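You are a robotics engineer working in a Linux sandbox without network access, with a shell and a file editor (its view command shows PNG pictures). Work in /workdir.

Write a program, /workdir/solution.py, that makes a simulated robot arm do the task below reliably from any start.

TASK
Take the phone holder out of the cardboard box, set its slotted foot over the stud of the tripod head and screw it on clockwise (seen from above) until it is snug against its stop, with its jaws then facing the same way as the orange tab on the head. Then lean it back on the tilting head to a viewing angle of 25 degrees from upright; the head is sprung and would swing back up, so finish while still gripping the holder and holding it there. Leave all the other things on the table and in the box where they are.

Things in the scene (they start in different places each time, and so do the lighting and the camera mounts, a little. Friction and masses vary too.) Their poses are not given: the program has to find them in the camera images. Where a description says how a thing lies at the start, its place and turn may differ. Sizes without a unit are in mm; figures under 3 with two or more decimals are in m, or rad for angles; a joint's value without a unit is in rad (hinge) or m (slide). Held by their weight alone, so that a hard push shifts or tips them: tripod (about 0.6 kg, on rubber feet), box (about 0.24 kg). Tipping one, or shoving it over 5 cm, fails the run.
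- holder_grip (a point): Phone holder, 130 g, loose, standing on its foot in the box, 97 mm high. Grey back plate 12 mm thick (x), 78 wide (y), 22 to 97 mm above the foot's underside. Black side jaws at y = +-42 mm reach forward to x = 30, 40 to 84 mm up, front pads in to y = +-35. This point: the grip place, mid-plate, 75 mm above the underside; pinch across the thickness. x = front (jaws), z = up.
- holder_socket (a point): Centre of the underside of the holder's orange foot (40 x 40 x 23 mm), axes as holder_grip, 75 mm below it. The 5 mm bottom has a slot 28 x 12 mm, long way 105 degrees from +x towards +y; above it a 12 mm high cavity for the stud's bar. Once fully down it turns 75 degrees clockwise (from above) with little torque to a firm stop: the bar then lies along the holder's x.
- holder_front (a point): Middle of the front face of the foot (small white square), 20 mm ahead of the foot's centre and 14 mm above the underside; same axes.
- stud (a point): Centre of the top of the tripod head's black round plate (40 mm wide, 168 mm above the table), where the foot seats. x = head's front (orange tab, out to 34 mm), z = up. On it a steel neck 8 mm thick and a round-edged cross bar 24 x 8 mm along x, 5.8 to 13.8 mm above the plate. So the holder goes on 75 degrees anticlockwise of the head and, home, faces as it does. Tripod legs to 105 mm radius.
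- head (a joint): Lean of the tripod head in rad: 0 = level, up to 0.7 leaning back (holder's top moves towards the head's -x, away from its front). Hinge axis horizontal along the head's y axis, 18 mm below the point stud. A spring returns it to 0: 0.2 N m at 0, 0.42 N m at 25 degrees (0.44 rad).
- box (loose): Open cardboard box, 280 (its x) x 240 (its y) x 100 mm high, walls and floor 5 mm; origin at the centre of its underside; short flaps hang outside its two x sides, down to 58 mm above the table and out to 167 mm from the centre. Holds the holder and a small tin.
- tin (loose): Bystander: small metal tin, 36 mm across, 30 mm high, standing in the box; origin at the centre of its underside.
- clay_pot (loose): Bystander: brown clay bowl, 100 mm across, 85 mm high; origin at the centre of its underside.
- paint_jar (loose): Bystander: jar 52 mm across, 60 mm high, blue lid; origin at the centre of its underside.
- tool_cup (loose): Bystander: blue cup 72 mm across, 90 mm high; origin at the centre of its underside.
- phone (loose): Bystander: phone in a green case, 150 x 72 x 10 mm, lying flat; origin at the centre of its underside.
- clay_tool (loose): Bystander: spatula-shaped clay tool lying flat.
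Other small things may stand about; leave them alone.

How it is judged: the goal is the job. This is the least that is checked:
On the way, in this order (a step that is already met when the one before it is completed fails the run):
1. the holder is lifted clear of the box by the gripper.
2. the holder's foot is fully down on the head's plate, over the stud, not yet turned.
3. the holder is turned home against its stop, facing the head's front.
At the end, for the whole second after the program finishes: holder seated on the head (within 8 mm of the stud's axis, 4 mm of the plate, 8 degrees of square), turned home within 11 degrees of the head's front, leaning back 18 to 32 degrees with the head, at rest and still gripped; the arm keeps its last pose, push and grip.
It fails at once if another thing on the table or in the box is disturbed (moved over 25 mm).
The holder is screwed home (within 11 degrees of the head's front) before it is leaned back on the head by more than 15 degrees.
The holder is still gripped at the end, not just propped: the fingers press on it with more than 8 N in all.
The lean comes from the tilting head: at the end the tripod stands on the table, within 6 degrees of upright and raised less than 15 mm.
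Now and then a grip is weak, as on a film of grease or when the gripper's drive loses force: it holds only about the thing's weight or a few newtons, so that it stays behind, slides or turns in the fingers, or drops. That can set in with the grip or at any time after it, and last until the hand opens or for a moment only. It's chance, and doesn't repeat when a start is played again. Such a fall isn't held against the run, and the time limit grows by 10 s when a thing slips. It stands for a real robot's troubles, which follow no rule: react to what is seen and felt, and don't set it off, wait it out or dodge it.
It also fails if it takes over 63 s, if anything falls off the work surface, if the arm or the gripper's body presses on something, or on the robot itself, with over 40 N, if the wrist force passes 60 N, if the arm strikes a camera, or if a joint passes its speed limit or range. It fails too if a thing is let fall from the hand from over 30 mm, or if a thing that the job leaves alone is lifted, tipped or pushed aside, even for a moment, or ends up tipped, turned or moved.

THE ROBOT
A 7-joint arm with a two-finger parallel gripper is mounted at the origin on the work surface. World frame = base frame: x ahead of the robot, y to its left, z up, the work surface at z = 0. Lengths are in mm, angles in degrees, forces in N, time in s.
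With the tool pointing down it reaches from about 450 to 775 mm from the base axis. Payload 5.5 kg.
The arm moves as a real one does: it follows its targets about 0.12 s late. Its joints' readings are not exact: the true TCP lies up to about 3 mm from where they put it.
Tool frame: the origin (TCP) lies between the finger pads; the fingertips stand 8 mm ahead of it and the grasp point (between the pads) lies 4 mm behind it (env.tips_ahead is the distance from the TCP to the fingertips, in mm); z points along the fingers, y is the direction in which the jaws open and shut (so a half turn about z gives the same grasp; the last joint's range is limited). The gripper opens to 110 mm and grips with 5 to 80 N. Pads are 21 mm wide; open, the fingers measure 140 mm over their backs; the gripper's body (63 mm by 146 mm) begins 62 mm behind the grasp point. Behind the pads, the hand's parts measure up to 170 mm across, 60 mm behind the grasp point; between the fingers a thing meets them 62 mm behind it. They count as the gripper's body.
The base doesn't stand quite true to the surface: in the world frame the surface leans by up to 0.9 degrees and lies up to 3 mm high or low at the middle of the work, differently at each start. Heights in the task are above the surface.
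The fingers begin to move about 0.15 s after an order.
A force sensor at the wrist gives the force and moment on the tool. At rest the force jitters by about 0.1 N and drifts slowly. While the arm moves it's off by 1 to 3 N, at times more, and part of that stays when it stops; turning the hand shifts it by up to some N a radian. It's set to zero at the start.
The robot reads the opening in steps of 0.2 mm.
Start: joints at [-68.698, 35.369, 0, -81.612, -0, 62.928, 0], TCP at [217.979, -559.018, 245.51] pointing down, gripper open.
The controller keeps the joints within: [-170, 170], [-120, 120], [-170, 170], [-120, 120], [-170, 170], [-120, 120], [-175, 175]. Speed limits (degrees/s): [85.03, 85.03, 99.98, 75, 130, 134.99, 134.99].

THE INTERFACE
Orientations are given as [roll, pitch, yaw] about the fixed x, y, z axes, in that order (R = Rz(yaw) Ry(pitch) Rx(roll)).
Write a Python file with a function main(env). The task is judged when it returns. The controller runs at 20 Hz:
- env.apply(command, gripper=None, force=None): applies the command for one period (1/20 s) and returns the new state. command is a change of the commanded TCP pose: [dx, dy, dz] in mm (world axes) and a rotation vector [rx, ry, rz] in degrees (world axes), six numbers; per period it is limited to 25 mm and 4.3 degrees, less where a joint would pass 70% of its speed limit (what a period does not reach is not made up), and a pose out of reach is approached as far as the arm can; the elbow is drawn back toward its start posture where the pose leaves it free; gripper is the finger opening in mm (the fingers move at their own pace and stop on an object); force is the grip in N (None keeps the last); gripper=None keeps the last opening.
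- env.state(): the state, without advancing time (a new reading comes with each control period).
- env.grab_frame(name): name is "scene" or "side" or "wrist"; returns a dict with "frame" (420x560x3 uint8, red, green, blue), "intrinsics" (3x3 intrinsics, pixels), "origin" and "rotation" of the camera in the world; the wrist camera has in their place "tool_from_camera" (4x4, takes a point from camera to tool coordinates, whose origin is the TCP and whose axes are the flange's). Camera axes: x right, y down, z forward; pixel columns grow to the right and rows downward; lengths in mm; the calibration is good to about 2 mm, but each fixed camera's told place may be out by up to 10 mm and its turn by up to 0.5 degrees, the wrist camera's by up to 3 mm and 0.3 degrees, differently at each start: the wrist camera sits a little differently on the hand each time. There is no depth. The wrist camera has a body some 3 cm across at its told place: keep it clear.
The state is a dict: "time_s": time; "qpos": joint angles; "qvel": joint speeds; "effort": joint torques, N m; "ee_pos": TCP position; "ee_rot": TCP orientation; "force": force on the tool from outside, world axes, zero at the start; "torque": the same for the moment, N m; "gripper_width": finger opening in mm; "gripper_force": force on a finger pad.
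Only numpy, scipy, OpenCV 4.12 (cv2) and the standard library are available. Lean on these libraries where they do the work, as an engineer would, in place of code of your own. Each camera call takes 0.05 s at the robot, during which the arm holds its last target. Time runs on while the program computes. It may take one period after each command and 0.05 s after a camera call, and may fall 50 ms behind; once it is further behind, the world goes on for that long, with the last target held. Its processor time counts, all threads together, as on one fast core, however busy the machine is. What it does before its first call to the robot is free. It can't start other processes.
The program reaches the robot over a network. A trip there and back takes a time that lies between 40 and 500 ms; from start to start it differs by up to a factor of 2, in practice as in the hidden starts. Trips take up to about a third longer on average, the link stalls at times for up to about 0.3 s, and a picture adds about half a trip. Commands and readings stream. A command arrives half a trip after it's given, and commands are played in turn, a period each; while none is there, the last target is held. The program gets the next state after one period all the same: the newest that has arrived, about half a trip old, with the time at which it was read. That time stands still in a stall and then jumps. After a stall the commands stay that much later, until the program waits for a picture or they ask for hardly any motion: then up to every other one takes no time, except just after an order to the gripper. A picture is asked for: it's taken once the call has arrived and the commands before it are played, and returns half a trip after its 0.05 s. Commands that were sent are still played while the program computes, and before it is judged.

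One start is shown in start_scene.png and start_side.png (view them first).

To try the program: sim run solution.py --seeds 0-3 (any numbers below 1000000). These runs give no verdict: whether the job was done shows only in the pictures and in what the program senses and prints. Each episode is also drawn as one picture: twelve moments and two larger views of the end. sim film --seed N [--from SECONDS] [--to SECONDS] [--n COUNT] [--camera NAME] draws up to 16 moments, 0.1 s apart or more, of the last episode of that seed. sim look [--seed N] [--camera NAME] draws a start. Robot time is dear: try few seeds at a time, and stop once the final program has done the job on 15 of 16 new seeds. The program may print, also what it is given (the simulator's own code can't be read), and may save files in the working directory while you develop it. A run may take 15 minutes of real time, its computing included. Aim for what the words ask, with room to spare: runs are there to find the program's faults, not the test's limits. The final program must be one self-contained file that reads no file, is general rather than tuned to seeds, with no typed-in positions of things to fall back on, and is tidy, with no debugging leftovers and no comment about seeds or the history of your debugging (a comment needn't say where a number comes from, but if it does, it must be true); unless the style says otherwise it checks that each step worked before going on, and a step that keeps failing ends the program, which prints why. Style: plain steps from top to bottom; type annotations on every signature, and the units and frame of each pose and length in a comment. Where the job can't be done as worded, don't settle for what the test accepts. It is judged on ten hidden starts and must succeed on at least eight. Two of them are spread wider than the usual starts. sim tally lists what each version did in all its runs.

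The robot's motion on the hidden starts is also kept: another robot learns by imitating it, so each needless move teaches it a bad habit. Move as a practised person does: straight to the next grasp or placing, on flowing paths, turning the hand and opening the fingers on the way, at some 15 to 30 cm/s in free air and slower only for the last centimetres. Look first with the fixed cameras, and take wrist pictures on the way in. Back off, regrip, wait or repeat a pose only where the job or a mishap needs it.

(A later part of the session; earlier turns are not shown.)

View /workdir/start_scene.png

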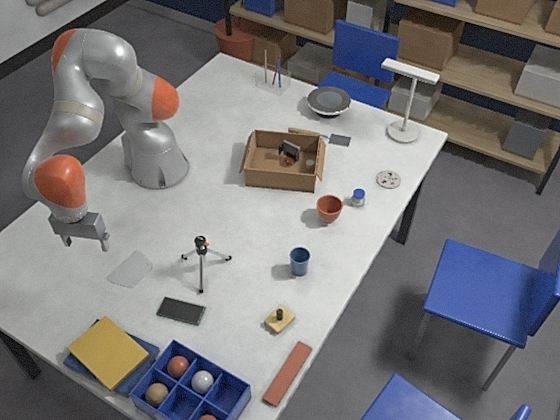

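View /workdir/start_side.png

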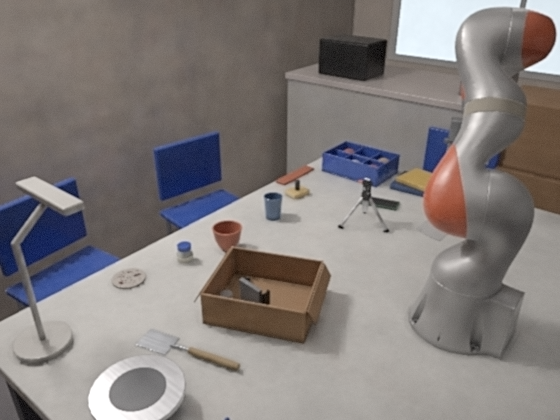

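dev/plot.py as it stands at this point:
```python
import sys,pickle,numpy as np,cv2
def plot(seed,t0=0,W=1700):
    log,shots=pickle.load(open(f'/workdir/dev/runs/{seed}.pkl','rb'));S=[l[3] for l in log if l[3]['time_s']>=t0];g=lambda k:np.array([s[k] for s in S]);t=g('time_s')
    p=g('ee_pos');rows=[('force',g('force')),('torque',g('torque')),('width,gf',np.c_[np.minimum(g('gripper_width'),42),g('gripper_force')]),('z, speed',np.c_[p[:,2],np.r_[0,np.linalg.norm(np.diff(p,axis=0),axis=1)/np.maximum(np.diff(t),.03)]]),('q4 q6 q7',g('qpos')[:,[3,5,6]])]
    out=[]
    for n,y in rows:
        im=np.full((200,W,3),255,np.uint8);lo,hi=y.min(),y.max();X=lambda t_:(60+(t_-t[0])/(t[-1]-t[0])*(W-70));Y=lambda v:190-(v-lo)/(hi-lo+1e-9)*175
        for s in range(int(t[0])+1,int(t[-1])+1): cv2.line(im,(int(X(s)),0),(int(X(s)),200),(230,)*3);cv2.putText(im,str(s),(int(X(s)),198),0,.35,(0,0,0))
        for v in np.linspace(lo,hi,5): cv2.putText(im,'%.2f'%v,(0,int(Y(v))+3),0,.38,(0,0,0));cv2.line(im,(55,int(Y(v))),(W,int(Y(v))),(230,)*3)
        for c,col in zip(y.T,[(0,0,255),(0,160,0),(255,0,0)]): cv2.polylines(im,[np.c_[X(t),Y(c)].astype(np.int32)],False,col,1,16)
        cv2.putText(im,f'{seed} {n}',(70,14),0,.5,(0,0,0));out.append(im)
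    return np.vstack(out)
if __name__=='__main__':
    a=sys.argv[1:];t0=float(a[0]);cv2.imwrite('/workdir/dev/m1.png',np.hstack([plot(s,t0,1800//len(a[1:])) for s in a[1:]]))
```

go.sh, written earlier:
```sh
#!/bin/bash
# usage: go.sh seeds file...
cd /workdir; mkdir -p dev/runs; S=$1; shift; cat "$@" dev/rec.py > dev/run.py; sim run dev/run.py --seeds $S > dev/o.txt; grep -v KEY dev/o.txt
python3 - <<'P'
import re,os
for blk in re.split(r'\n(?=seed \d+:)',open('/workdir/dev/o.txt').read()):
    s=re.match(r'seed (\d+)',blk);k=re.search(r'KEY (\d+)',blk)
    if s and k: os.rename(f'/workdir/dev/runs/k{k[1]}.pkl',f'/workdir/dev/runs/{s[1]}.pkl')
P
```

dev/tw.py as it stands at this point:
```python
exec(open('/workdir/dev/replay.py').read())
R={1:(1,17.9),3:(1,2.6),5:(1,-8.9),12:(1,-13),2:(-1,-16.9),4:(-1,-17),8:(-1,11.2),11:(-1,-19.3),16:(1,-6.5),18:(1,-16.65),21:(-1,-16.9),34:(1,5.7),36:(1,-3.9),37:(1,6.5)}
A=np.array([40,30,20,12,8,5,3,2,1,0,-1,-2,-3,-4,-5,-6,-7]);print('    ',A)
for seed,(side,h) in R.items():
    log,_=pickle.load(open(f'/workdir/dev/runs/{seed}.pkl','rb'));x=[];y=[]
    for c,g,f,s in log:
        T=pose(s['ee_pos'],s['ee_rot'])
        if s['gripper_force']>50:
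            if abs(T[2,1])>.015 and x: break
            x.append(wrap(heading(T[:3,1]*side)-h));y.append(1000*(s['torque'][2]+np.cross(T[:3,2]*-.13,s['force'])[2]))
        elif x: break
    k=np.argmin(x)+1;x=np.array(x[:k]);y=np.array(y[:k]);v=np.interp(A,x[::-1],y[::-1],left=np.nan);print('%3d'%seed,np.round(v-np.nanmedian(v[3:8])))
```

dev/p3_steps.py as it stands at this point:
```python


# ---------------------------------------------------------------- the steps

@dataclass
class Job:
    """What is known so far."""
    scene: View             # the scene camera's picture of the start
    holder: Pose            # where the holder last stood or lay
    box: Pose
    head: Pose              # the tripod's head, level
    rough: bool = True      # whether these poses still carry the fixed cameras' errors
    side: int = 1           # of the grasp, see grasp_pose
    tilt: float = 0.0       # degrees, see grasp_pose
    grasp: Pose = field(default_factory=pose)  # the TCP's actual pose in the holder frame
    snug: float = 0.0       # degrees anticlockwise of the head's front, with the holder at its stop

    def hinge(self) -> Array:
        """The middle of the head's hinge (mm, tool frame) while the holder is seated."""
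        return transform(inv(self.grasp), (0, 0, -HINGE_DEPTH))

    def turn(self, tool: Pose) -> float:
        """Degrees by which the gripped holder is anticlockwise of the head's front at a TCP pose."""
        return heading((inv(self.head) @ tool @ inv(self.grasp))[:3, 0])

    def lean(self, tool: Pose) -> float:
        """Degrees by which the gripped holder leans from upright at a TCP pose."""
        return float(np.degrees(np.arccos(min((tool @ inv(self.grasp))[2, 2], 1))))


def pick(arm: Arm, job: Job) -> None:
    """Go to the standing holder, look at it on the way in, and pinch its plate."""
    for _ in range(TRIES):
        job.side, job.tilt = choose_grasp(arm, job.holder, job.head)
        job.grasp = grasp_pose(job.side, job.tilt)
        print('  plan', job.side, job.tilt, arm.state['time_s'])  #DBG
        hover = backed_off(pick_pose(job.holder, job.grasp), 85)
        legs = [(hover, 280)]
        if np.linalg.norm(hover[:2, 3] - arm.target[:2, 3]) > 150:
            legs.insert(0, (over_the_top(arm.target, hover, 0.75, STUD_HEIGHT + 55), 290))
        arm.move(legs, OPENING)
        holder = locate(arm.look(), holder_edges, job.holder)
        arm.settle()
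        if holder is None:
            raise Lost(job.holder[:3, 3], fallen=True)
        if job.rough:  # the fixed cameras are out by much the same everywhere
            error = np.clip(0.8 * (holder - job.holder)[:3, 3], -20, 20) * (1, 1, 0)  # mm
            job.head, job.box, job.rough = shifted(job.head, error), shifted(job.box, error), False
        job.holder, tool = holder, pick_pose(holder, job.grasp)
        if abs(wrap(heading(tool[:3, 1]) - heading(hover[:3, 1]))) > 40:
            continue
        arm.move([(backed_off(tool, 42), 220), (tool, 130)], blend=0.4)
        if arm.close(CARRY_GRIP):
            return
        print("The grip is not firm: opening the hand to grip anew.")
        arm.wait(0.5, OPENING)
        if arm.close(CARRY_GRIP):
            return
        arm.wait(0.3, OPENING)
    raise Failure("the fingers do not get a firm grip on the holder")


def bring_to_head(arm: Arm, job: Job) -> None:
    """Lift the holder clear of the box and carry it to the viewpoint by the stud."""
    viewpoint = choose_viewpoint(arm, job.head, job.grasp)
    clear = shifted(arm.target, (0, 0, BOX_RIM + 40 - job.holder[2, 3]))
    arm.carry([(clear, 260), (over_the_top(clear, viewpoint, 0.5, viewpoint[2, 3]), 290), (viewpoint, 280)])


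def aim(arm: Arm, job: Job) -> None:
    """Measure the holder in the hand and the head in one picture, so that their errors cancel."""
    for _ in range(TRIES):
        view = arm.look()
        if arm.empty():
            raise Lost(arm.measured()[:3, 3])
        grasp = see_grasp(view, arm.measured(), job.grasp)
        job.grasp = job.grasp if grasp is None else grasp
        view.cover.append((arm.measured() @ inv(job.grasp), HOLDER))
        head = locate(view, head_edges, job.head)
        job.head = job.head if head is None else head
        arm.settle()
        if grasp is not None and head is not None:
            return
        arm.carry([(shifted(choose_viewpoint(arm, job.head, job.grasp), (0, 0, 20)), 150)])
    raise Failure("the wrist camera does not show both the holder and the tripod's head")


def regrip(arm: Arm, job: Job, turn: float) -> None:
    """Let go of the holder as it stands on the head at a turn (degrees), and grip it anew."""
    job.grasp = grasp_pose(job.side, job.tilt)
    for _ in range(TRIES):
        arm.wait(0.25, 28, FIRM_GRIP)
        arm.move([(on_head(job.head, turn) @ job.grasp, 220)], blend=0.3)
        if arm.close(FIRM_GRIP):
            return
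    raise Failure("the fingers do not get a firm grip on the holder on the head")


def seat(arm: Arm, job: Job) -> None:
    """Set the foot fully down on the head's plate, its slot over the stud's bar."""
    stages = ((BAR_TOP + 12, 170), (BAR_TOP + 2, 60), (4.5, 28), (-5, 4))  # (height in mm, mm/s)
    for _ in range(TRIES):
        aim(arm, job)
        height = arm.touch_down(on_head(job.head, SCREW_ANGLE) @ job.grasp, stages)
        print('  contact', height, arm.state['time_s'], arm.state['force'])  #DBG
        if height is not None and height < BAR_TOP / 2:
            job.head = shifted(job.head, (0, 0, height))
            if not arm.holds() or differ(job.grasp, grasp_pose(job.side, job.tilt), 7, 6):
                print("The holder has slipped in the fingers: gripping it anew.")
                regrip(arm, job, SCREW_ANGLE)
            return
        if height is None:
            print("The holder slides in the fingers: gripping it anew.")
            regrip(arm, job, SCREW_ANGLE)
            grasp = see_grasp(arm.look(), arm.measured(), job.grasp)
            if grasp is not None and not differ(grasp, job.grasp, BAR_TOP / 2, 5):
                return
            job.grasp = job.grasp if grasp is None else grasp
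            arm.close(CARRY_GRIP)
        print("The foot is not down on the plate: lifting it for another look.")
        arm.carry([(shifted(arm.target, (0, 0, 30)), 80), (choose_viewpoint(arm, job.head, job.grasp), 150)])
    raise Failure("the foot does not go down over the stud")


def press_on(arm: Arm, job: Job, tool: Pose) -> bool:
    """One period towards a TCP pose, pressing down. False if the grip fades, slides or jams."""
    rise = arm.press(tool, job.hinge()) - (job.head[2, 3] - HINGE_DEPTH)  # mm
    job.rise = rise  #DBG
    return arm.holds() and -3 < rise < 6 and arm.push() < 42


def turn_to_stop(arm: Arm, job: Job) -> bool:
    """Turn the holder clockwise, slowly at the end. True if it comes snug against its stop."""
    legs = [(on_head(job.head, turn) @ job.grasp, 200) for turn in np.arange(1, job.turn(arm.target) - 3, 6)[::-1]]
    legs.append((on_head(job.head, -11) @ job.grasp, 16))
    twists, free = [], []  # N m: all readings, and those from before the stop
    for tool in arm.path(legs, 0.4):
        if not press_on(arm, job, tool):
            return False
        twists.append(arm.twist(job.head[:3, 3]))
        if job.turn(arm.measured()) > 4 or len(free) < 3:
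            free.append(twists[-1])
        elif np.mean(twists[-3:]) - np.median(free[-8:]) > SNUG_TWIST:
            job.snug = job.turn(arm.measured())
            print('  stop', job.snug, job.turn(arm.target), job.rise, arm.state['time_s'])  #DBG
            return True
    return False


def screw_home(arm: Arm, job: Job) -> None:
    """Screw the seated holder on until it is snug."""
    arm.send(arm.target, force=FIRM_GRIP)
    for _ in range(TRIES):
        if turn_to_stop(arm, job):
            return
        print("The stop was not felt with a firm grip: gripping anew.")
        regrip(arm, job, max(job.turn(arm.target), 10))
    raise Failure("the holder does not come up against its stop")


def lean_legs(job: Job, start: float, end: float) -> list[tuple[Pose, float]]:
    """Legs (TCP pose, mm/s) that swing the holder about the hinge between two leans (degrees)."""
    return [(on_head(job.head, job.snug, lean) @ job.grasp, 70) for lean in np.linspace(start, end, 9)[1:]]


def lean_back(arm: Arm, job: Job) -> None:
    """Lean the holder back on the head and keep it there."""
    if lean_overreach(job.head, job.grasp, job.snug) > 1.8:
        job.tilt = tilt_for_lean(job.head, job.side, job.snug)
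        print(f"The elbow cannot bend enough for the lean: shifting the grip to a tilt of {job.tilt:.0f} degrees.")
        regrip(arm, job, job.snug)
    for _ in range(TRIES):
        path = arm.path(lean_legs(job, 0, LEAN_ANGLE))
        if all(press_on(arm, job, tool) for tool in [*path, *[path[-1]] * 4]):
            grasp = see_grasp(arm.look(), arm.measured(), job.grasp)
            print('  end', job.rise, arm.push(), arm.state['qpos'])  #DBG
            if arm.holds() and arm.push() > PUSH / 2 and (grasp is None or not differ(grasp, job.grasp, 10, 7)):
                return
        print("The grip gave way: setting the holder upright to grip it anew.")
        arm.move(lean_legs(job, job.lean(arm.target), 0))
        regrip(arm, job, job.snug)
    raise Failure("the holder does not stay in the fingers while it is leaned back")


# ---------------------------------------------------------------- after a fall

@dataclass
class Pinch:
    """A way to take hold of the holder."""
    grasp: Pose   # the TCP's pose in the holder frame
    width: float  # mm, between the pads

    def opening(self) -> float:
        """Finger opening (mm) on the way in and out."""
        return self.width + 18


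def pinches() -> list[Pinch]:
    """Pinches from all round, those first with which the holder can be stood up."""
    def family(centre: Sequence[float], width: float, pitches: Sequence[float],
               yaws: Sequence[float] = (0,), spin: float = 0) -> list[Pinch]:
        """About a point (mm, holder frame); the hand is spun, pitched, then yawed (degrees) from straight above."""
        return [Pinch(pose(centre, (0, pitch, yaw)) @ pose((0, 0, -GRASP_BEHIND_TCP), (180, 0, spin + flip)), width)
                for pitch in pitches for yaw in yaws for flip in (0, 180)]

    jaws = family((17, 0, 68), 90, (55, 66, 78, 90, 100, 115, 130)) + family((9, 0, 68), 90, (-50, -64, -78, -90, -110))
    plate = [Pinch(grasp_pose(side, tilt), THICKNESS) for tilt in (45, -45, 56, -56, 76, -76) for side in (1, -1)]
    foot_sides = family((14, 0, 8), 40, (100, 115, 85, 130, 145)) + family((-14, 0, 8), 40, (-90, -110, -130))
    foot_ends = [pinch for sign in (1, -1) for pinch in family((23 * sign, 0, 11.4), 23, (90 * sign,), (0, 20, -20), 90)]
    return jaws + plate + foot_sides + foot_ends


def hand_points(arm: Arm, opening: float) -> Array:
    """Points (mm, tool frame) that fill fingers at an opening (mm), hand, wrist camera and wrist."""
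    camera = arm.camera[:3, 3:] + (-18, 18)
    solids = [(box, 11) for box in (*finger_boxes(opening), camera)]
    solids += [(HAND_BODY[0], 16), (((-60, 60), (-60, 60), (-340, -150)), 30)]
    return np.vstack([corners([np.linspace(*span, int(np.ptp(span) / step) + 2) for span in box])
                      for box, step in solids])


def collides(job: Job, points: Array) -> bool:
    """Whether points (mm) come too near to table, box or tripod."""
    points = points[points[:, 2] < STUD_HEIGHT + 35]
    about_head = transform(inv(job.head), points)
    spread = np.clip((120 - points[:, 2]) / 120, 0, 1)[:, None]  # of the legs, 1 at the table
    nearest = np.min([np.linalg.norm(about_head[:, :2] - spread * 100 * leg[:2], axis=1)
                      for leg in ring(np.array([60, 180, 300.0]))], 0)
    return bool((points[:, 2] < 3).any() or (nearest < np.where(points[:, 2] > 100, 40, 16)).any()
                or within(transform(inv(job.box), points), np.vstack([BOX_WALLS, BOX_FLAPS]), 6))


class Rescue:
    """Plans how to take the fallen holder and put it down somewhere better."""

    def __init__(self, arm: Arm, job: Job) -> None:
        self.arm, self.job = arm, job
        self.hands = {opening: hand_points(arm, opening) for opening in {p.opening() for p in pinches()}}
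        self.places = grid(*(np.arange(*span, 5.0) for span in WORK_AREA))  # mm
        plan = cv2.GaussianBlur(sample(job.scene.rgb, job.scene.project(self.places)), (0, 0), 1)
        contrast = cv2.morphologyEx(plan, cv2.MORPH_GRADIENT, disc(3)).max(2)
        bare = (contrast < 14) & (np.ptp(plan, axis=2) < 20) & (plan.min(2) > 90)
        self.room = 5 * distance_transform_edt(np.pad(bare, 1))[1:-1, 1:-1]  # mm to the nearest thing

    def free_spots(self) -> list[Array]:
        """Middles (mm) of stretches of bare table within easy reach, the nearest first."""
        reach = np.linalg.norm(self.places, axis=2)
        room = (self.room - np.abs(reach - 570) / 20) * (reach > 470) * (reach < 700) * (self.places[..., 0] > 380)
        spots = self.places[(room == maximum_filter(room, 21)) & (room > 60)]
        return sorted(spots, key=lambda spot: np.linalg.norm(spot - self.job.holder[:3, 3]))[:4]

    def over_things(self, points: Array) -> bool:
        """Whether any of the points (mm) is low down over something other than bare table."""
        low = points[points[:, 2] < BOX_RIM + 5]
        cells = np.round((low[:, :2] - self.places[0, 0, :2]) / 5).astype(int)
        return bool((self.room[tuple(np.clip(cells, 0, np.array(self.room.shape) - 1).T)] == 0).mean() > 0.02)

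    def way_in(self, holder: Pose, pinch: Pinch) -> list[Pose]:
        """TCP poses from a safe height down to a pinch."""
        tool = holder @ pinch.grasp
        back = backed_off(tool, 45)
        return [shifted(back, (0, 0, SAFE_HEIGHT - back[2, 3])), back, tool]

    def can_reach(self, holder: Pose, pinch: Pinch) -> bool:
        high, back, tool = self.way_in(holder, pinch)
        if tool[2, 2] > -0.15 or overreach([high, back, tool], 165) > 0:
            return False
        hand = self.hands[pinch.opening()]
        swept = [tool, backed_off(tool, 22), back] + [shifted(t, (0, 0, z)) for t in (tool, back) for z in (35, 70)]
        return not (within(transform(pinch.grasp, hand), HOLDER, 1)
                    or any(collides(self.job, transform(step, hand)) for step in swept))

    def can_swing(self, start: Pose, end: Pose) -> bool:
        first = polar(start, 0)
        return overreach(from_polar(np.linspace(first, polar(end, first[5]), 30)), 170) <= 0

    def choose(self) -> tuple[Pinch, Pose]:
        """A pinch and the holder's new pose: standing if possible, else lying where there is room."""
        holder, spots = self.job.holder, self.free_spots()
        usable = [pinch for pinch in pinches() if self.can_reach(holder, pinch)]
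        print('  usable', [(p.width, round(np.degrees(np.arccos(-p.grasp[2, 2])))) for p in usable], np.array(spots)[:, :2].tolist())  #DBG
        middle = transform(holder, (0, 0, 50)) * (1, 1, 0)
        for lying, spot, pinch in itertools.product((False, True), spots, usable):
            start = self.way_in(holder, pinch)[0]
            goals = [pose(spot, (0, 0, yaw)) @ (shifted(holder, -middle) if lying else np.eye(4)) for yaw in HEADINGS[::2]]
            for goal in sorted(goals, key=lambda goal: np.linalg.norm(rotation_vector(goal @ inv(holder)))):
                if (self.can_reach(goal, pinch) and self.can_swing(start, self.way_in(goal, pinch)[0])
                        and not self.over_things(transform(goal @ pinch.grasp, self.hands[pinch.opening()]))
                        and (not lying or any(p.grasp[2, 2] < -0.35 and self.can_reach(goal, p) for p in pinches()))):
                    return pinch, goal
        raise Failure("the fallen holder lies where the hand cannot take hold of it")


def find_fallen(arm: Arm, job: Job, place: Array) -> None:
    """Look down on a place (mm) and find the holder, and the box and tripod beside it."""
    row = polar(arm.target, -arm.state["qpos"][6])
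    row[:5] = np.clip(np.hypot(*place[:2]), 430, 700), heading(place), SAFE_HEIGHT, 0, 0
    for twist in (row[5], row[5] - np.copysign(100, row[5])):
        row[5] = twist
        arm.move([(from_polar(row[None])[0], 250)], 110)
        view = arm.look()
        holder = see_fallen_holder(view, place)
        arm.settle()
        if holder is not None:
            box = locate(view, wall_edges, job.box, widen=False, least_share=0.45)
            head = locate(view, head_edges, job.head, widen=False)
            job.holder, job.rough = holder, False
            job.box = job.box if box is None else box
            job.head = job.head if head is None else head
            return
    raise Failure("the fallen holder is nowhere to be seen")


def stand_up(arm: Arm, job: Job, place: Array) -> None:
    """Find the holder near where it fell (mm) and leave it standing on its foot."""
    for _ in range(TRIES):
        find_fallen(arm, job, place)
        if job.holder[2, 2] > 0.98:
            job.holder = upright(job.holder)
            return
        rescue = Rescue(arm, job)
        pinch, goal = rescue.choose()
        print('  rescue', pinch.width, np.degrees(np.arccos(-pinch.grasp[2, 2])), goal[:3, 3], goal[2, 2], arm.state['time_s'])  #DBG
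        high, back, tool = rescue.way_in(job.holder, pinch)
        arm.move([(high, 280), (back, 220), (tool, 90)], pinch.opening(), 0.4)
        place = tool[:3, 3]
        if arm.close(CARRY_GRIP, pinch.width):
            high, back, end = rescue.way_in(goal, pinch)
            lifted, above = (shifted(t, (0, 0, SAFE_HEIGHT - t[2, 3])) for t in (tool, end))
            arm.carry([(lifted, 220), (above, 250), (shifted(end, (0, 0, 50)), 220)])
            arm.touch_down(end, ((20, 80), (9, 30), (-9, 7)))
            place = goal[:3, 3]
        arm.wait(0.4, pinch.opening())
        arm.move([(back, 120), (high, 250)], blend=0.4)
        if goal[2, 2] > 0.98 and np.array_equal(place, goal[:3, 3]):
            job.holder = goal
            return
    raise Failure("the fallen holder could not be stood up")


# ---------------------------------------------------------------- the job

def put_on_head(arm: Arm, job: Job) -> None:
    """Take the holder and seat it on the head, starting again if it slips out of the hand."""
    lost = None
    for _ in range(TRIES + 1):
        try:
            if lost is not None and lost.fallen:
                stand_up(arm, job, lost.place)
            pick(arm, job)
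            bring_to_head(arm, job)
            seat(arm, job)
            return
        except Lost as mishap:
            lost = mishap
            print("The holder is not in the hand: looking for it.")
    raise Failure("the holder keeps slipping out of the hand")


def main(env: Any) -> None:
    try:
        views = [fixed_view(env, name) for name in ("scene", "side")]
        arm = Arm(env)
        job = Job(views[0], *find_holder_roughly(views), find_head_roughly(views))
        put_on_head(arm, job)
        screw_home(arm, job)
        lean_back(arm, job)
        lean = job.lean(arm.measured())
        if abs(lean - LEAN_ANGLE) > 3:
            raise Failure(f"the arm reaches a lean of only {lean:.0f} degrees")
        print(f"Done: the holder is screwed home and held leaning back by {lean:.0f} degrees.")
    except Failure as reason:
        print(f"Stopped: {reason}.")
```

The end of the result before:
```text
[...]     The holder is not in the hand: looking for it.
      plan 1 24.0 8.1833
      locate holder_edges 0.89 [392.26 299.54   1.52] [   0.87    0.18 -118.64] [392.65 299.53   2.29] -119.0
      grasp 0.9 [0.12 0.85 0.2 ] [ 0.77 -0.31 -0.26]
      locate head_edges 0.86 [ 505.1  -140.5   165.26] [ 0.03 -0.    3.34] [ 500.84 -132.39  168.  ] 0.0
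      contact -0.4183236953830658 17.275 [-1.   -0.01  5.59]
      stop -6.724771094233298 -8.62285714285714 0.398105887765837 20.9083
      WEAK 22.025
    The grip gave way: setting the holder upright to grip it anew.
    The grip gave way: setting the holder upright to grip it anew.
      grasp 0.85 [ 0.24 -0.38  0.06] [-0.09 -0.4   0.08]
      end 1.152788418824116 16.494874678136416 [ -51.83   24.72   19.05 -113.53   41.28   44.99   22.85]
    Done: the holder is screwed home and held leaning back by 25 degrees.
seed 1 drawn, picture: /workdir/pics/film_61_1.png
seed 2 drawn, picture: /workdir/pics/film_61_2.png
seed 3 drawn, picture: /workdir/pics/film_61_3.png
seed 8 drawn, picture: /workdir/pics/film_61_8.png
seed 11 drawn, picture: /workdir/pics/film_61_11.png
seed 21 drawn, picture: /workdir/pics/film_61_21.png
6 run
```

```bash
cd /workdir; python3 dev/plot.py 10.5 2 21 ; cp dev/m1.png dev/m3.png; sim film --seed 2 --from 16 --to 22 --n 12 --camera side; sed -i 's/^R={.*/R={3:(1,3.34),21:(-1,-16.97),1:(1,17.9),2:(-1,-17.05),8:(-1,11.26),11:(-1,-19.15)}/; s/-6,-7\]/-6,-7,-8,-9,-10]/' dev/tw.py; python3 dev/tw.py
```

View /workdir/dev/m3.png

```text
picture: /workdir/pics/part_0_2.png
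     [ 40  30  20  12   8   5   3   2   1   0  -1  -2  -3  -4  -5  -6  -7  -8  -9 -10]
  3 [ 42.   5.  11.  27.   9. -12. -14.   0.  13.  32.  50.  26.  48.  66.  84.  86.  94. 119.  nan  nan]
 21 [-69. -96. -51. -14.  -5.   0.   9.   5.   9.  25.  11.  -2.   4.  -7.  -4.  -5.  14.  25.  29.  32.]
  1 [nan nan nan nan nan nan nan nan nan nan nan nan nan nan nan nan nan nan nan nan]
  2 [-32. -24. -27. -16. -21.   0.  15.   6.  23.  40.  50.  46.  54.  88.  nan  nan  nan  nan  nan  nan]
  8 [nan nan nan nan nan nan nan nan nan nan nan nan nan nan nan nan nan nan nan nan]
 11 [-32. -39. -33. -45. -31.   0.   9.   9.  31.  35.  56.  52.  nan  nan  nan  nan  nan  nan  nan  nan]
/workdir/dev/tw.py:12: RuntimeWarning: All-NaN slice encountered
  k=np.argmin(x)+1;x=np.array(x[:k]);y=np.array(y[:k]);v=np.interp(A,x[::-1],y[::-1],left=np.nan);print('%3d'%seed,np.round(v-np.nanmedian(v[3:8])))
```

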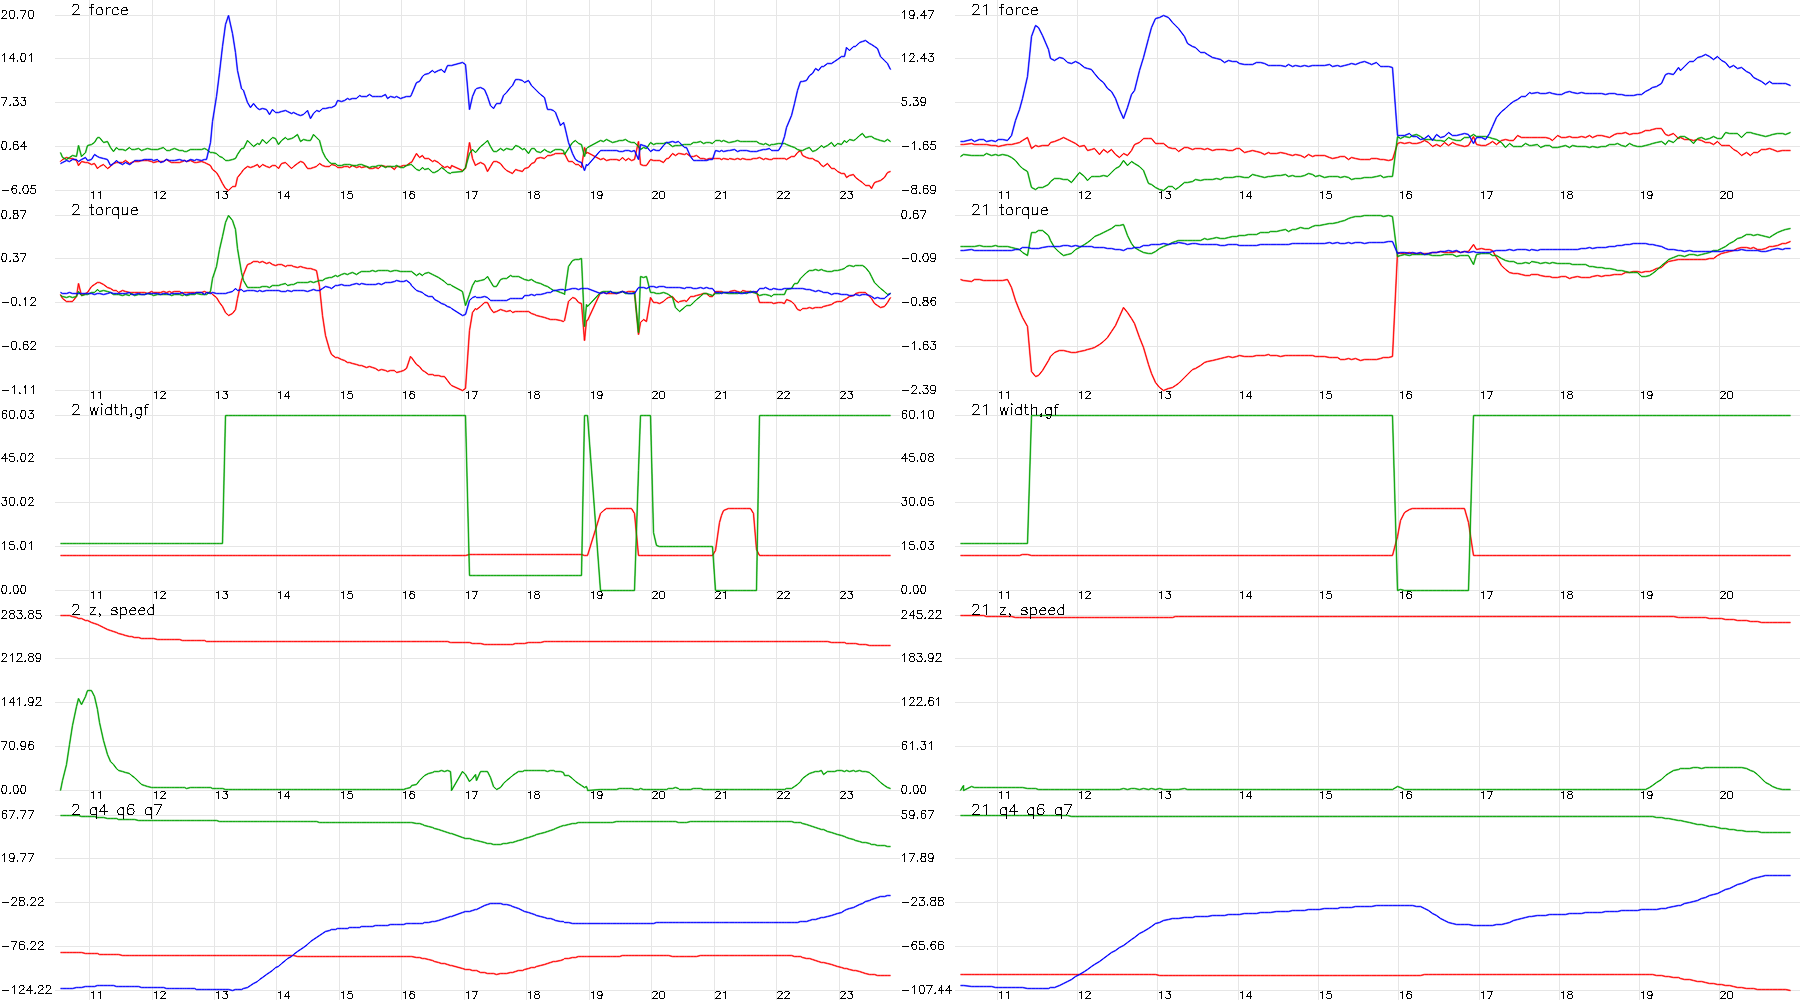

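```bash
cd /workdir; sed -i 's/^TRIES = 3 /TRIES = 4 /' dev/p1_base.py; sed -i 's/range(TRIES + 1)/range(TRIES)/' dev/p3_steps.py
cat > dev/weak.py <<'E'
import sys,pickle,numpy as np
for seed in sys.argv[1:]:
    log,_=pickle.load(open(f'/workdir/dev/runs/{seed}.pkl','rb'));out=[];last=None
    for c,g,f,s in log:
        k=(round(s['gripper_force']/2)*2,round(s['gripper_width']/3)*3 if s['gripper_force']>0 or s['gripper_width']<9 else 'o')
        if f is not None: out.append('[F%d]'%f)
        if k!=last: out.append('%.2f:%.1fN/%.1f/z%.0f'%(s['time_s'],s['gripper_force'],s['gripper_width'],s['ee_pos'][2]))
        last=k
    print(seed,' '.join(out))
E
python3 dev/weak.py 1 3; dev/go.sh 100-107 dev/p1_base.py dev/p2_arm.py dev/p3_steps.py | grep -v drawn
```

```text
1 1.36:0.0N/110.6/z246 [F16] 7.17:16.0N/11.9/z77 7.39:7.3N/11.9/z77 [F60] 7.44:5.8N/11.9/z78 7.84:0.0N/4.6/z123 7.88:0.0N/2.2/z131 7.94:0.0N/0.5/z147 8.39:0.0N/3.4/z208 8.43:0.0N/14.8/z207 [F16] 10.64:16.0N/11.9/z78 [F60] 16.30:60.0N/11.9/z241 [F5] [F5] [F5] [F5] 17.25:5.0N/12.1/z241 [F60] 17.40:5.0N/12.1/z241 17.45:60.0N/11.9/z241 17.61:0.0N/19.8/z241 [F60] 18.25:59.8N/11.9/z242
3 1.31:0.0N/110.6/z246 [F16] 7.18:1.4N/12.1/z73 7.23:16.0N/11.9/z73 7.43:8.5N/11.9/z73 [F60] 7.94:0.0N/4.6/z119 7.97:0.0N/2.2/z127 8.04:0.0N/0.5/z143 8.54:0.0N/3.4/z212 8.59:0.0N/17.4/z211 [F16] 10.87:16.0N/11.9/z73 [F60] 17.57:60.0N/11.9/z235 [F5] [F5] [F5] [F5] [F5] [F5] [F5] 22.35:5.0N/12.1/z233 [F5] [F5] [F5] [F5] [F5] [F5] [F5] [F5] [F5] [F5] [F5] [F5] [F5] [F5] [F5] [F5] [F5] [F5] [F5] [F5] [F5] [F5] [F5] [F5] 23.57:5.0N/12.1/z234 [F5] 23.61:5.0N/12.1/z235 [F5] [F5] [F5] [F5] [F5] [F5] [F5] [F5] [F5] 24.07:5.0N/12.1/z236 [F60] 24.13:5.0N/12.1/z236 24.38:59.9N/11.9/z236 24.58:0.0N/22.3/z236 [F60] 25.23:59.8N/11.9/z236 25.43:14.2N/11.9/z236 25.48:6.7N/12.1/z236 [F60] 26.43:0.0N/13.6/z236 [F60] 27.08:1.7N/13.8/z236 27.12:59.8N/11.9/z236
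seed 100: ran (19.24 s, 1.18 s of it while the program computed)
  peaks (forces smoothed over 0.04 s; joint_speed as a share of its limit): {'wrist_N': 13.09, 'joint_speed': 0.39}
  printed:
      plan -1 0.0 0.6167
      locate holder_edges 0.86 [482.7  -72.71   4.27] [-0.14  0.67 65.19] [486.83 -61.22   5.  ] 60.0
      grasp 0.68 [0.18 0.97 2.1 ] [ 0.75  0.01 -0.  ]
      grasp2 0.79 [ 0.26  1.01 -1.8 ] [ 1.49  0.07 -0.22]
      locate head_edges 0.93 [511.7  307.72 169.66] [ -0.15  -0.   -19.29] [506.7  303.31 168.  ] -20.0
      contact -3.683119867213918 12.6917 [-1.72  2.43  3.86]
      stop -3.570064797802229 -4.7371428571428496 -0.11630648654923448 15.4833
      grasp 0.75 [-0.3   0.04  3.77] [-0.68 -0.    0.24]
      end 0.6067586794695785 8.595197115308677 [ 57.93  30.14 -17.29 -98.91 -20.9   43.67  -9.24]
    Done: the holder is screwed home and held leaning back by 25 degrees.
seed 101: ran (19.97 s, 0.95 s of it while the program computed)
  peaks (forces smoothed over 0.04 s; joint_speed as a share of its limit): {'wrist_N': 21.03, 'joint_speed': 0.38}
  printed:
      plan 1 4.0 0.7583
      locate holder_edges 0.74 [505.78 226.69   3.26] [   1.08   -0.47 -159.34] [505.04 216.26   5.  ] -160.0
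      grasp 0.84 [ 0.12  0.5  -0.42] [ 0.75 -0.2  -0.13]
      locate head_edges 0.87 [ 472.33 -241.5   167.59] [-0.09 -0.2   3.4 ] [ 475.59 -241.66  168.  ] 0.0
      contact 0.6366347503084171 12.7667 [-2.73 -1.14  5.72]
      stop -6.7957968250540794 -7.9371428571428595 0.22147716009544638 16.2583
      grasp 0.77 [-0.17 -0.4  -0.64] [-0.52  0.17  0.03]
      end 1.5109809966040189 12.591138276947811 [ -44.54   17.8     5.5  -116.39   33.13   33.62   27.11]
    Done: the holder is screwed home and held leaning back by 25 degrees.
seed 102: ran (17.11 s, 0.95 s of it while the program computed)
  peaks (forces smoothed over 0.04 s; joint_speed as a share of its limit): {'wrist_N': 19.91, 'joint_speed': 0.38}
  printed:
      plan -1 -12.0 0.575
      locate holder_edges 0.77 [ 469.   -161.21    2.52] [  0.48   0.06 -52.99] [ 466.29 -166.46    5.  ] -50.0
      grasp 0.87 [ 0.25 -0.19 -0.  ] [ 0.75 -0.03 -0.12]
      locate head_edges 0.99 [421.38 232.22 167.41] [ 0.17 -0.09 -8.23] [412.16 234.2  168.  ] -10.0
      contact 2.1463144064853736 10.4167 [-0.95 -0.52  7.04]
      stop -4.190398929132869 -5.880000000000031 -0.10091398941639795 13.4583
      grasp 0.8 [-0.2   0.25  0.16] [0.03 0.06 0.03]
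      end 0.7542060310400132 15.226856078482935 [  57.5    19.31  -11.36 -115.23  -32.17   47.6    -5.63]
    Done: the holder is screwed home and held leaning back by 25 degrees.
seed 103: ran (20.77 s, 0.94 s of it while the program computed)
  peaks (forces smoothed over 0.04 s; joint_speed as a share of its limit): {'wrist_N': 22.08, 'joint_speed': 0.4}
  printed:
      plan 1 0.0 0.6917
      locate holder_edges 0.77 [509.84 292.08   2.49] [   1.03    0.07 -169.69] [507.58 289.61   5.  ] -170.0
      grasp 0.82 [0.09 0.22 0.44] [ 0.14 -0.13 -0.27]
      locate head_edges 0.93 [ 421.35 -325.87  165.05] [ 0.04 -0.16 14.26] [ 416.81 -318.03  168.  ] 10.0
      contact -0.49532127801487036 13.825 [-1.28  1.82  4.39]
      stop -5.0706805842932745 -6.337142857142868 0.20970687161093338 16.9833
      grasp 0.82 [-0.18 -0.36  1.29] [-0.1   0.03  0.05]
      end 0.6593146269867134 16.35930134010534 [ -57.71   22.47    5.62 -110.27   31.94   41.64    4.74]
    Done: the holder is screwed home and held leaning back by 25 degrees.
seed 104: ran (18.61 s, 0.83 s of it while the program computed)
  peaks (forces smoothed over 0.04 s; joint_speed as a share of its limit): {'wrist_N': 18.97, 'joint_speed': 0.45}
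  printed:
      plan -1 0.0 0.6333
      locate holder_edges 0.82 [ 417.93 -254.48    4.31] [ 0.43 -0.08 36.37] [ 416.41 -259.45    5.  ] 40.0
      grasp 0.79 [ 0.24 -0.37  0.26] [ 0.23 -0.03 -0.21]
      locate head_edges 0.92 [461.38 320.57 172.05] [  0.05   0.03 -15.41] [461.21 316.47 168.  ] -20.0
      contact 0.036081436941884704 11.95 [-2.6  -0.56  6.06]
      stop -4.185699950137243 -5.19428571428572 0.13495153195256648 14.8583
      grasp 0.87 [-0.31  0.26  1.21] [-0.14  0.13  0.05]
      end 1.0614848020702823 12.666083422995762 [  61.96   25.17  -16.   -105.63  -24.02   41.32   -5.51]
    Done: the holder is screwed home and held leaning back by 25 degrees.
seed 105: ran (18.93 s, 0.94 s of it while the program computed)
  peaks (forces smoothed over 0.04 s; joint_speed as a share of its limit): {'wrist_N': 33.49, 'joint_speed': 0.39}
  printed:
      plan 1 0.0 0.6833
      locate holder_edges 0.73 [ 438.03 -285.2     8.78] [-0.22  0.71 58.02] [ 429.45 -287.08    5.  ] 60.0
      grasp 0.74 [ 0.27 -0.46  2.34] [ 0.06 -0.64 -0.08]
      locate head_edges 0.99 [517.03 336.66 174.63] [ 0.03 -0.03  0.  ] [511.86 336.51 168.  ] 0.0
      contact -1.1381765763846659 11.875 [-3.19 -1.55 10.44]
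      stop -4.688020037332392 -6.565714285714263 0.08359864369941761 15.075
      grasp 0.78 [0.02 0.19 0.48] [ 0.37 -0.12  0.23]
      end 1.152059711358561 16.57896086897238 [  54.57   27.09  -15.44 -102.34  -16.34   34.04  148.7 ]
    Done: the holder is screwed home and held leaning back by 25 degrees.
seed 106: ran (20.17 s, 0.91 s of it while the program computed)
  peaks (forces smoothed over 0.04 s; joint_speed as a share of its limit): {'wrist_N': 24.19, 'joint_speed': 0.54}
  printed:
      plan 1 0.0 0.8
      locate holder_edges 0.7 [480.93 166.07   6.23] [ -0.47  -0.99 119.86] [469.73 161.13   5.  ] 120.0
      grasp 0.78 [0.18 0.25 0.51] [-0.94 -0.33 -0.27]
      locate head_edges 0.94 [ 435.74 -153.26  165.94] [ 0.13 -0.23 -1.6 ] [ 441.46 -156.04  168.  ] 0.0
      contact 1.0959673042684983 11.8 [-1.85 -0.76  4.48]
      stop -4.285332918295711 -5.880000000000012 0.07326156835830488 14.8417
    The elbow cannot bend enough for the lean: shifting the grip to a tilt of 34 degrees.
      grasp 0.84 [-0.01 -2.05  0.18] [ 0.38 -0.32 -0.07]
      end 1.0843342243736913 18.115428439158613 [ -54.69   23.54    9.83 -118.11   47.36   57.34    9.57]
    Done: the holder is screwed home and held leaning back by 25 degrees.
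seed 107: ran (18.42 s, 0.91 s of it while the program computed)
  peaks (forces smoothed over 0.04 s; joint_speed as a share of its limit): {'wrist_N': 22.25, 'joint_speed': 0.43}
  printed:
      plan 1 0.0 0.6083
      locate holder_edges 0.73 [ 369.54 -248.01    6.8 ] [ 0.06  0.36 84.58] [ 374.44 -250.97    5.  ] 80.0
      grasp 0.77 [-0.11  0.1   2.09] [ 0.05 -0.11 -0.28]
      locate head_edges 0.97 [444.4  201.56 167.75] [-0.18 -0.05  9.06] [441.08 199.87 168.  ] 10.0
      contact 2.2226257678869104 10.075 [0.64 1.32 5.81]
      stop -6.515088757838668 -7.479999999999994 0.20105626974194024 13.475
    The elbow cannot bend enough for the lean: shifting the grip to a tilt of -24 degrees.
      grasp 0.78 [-0.02 -0.31  1.48] [-0.43 -0.2   0.19]
      end 1.5520221401527579 18.34283065948588 [  57.82   19.73  -15.75 -117.2   -38.     46.67  163.19]
    Done: the holder is screwed home and held leaning back by 25 degrees.
8 run
```

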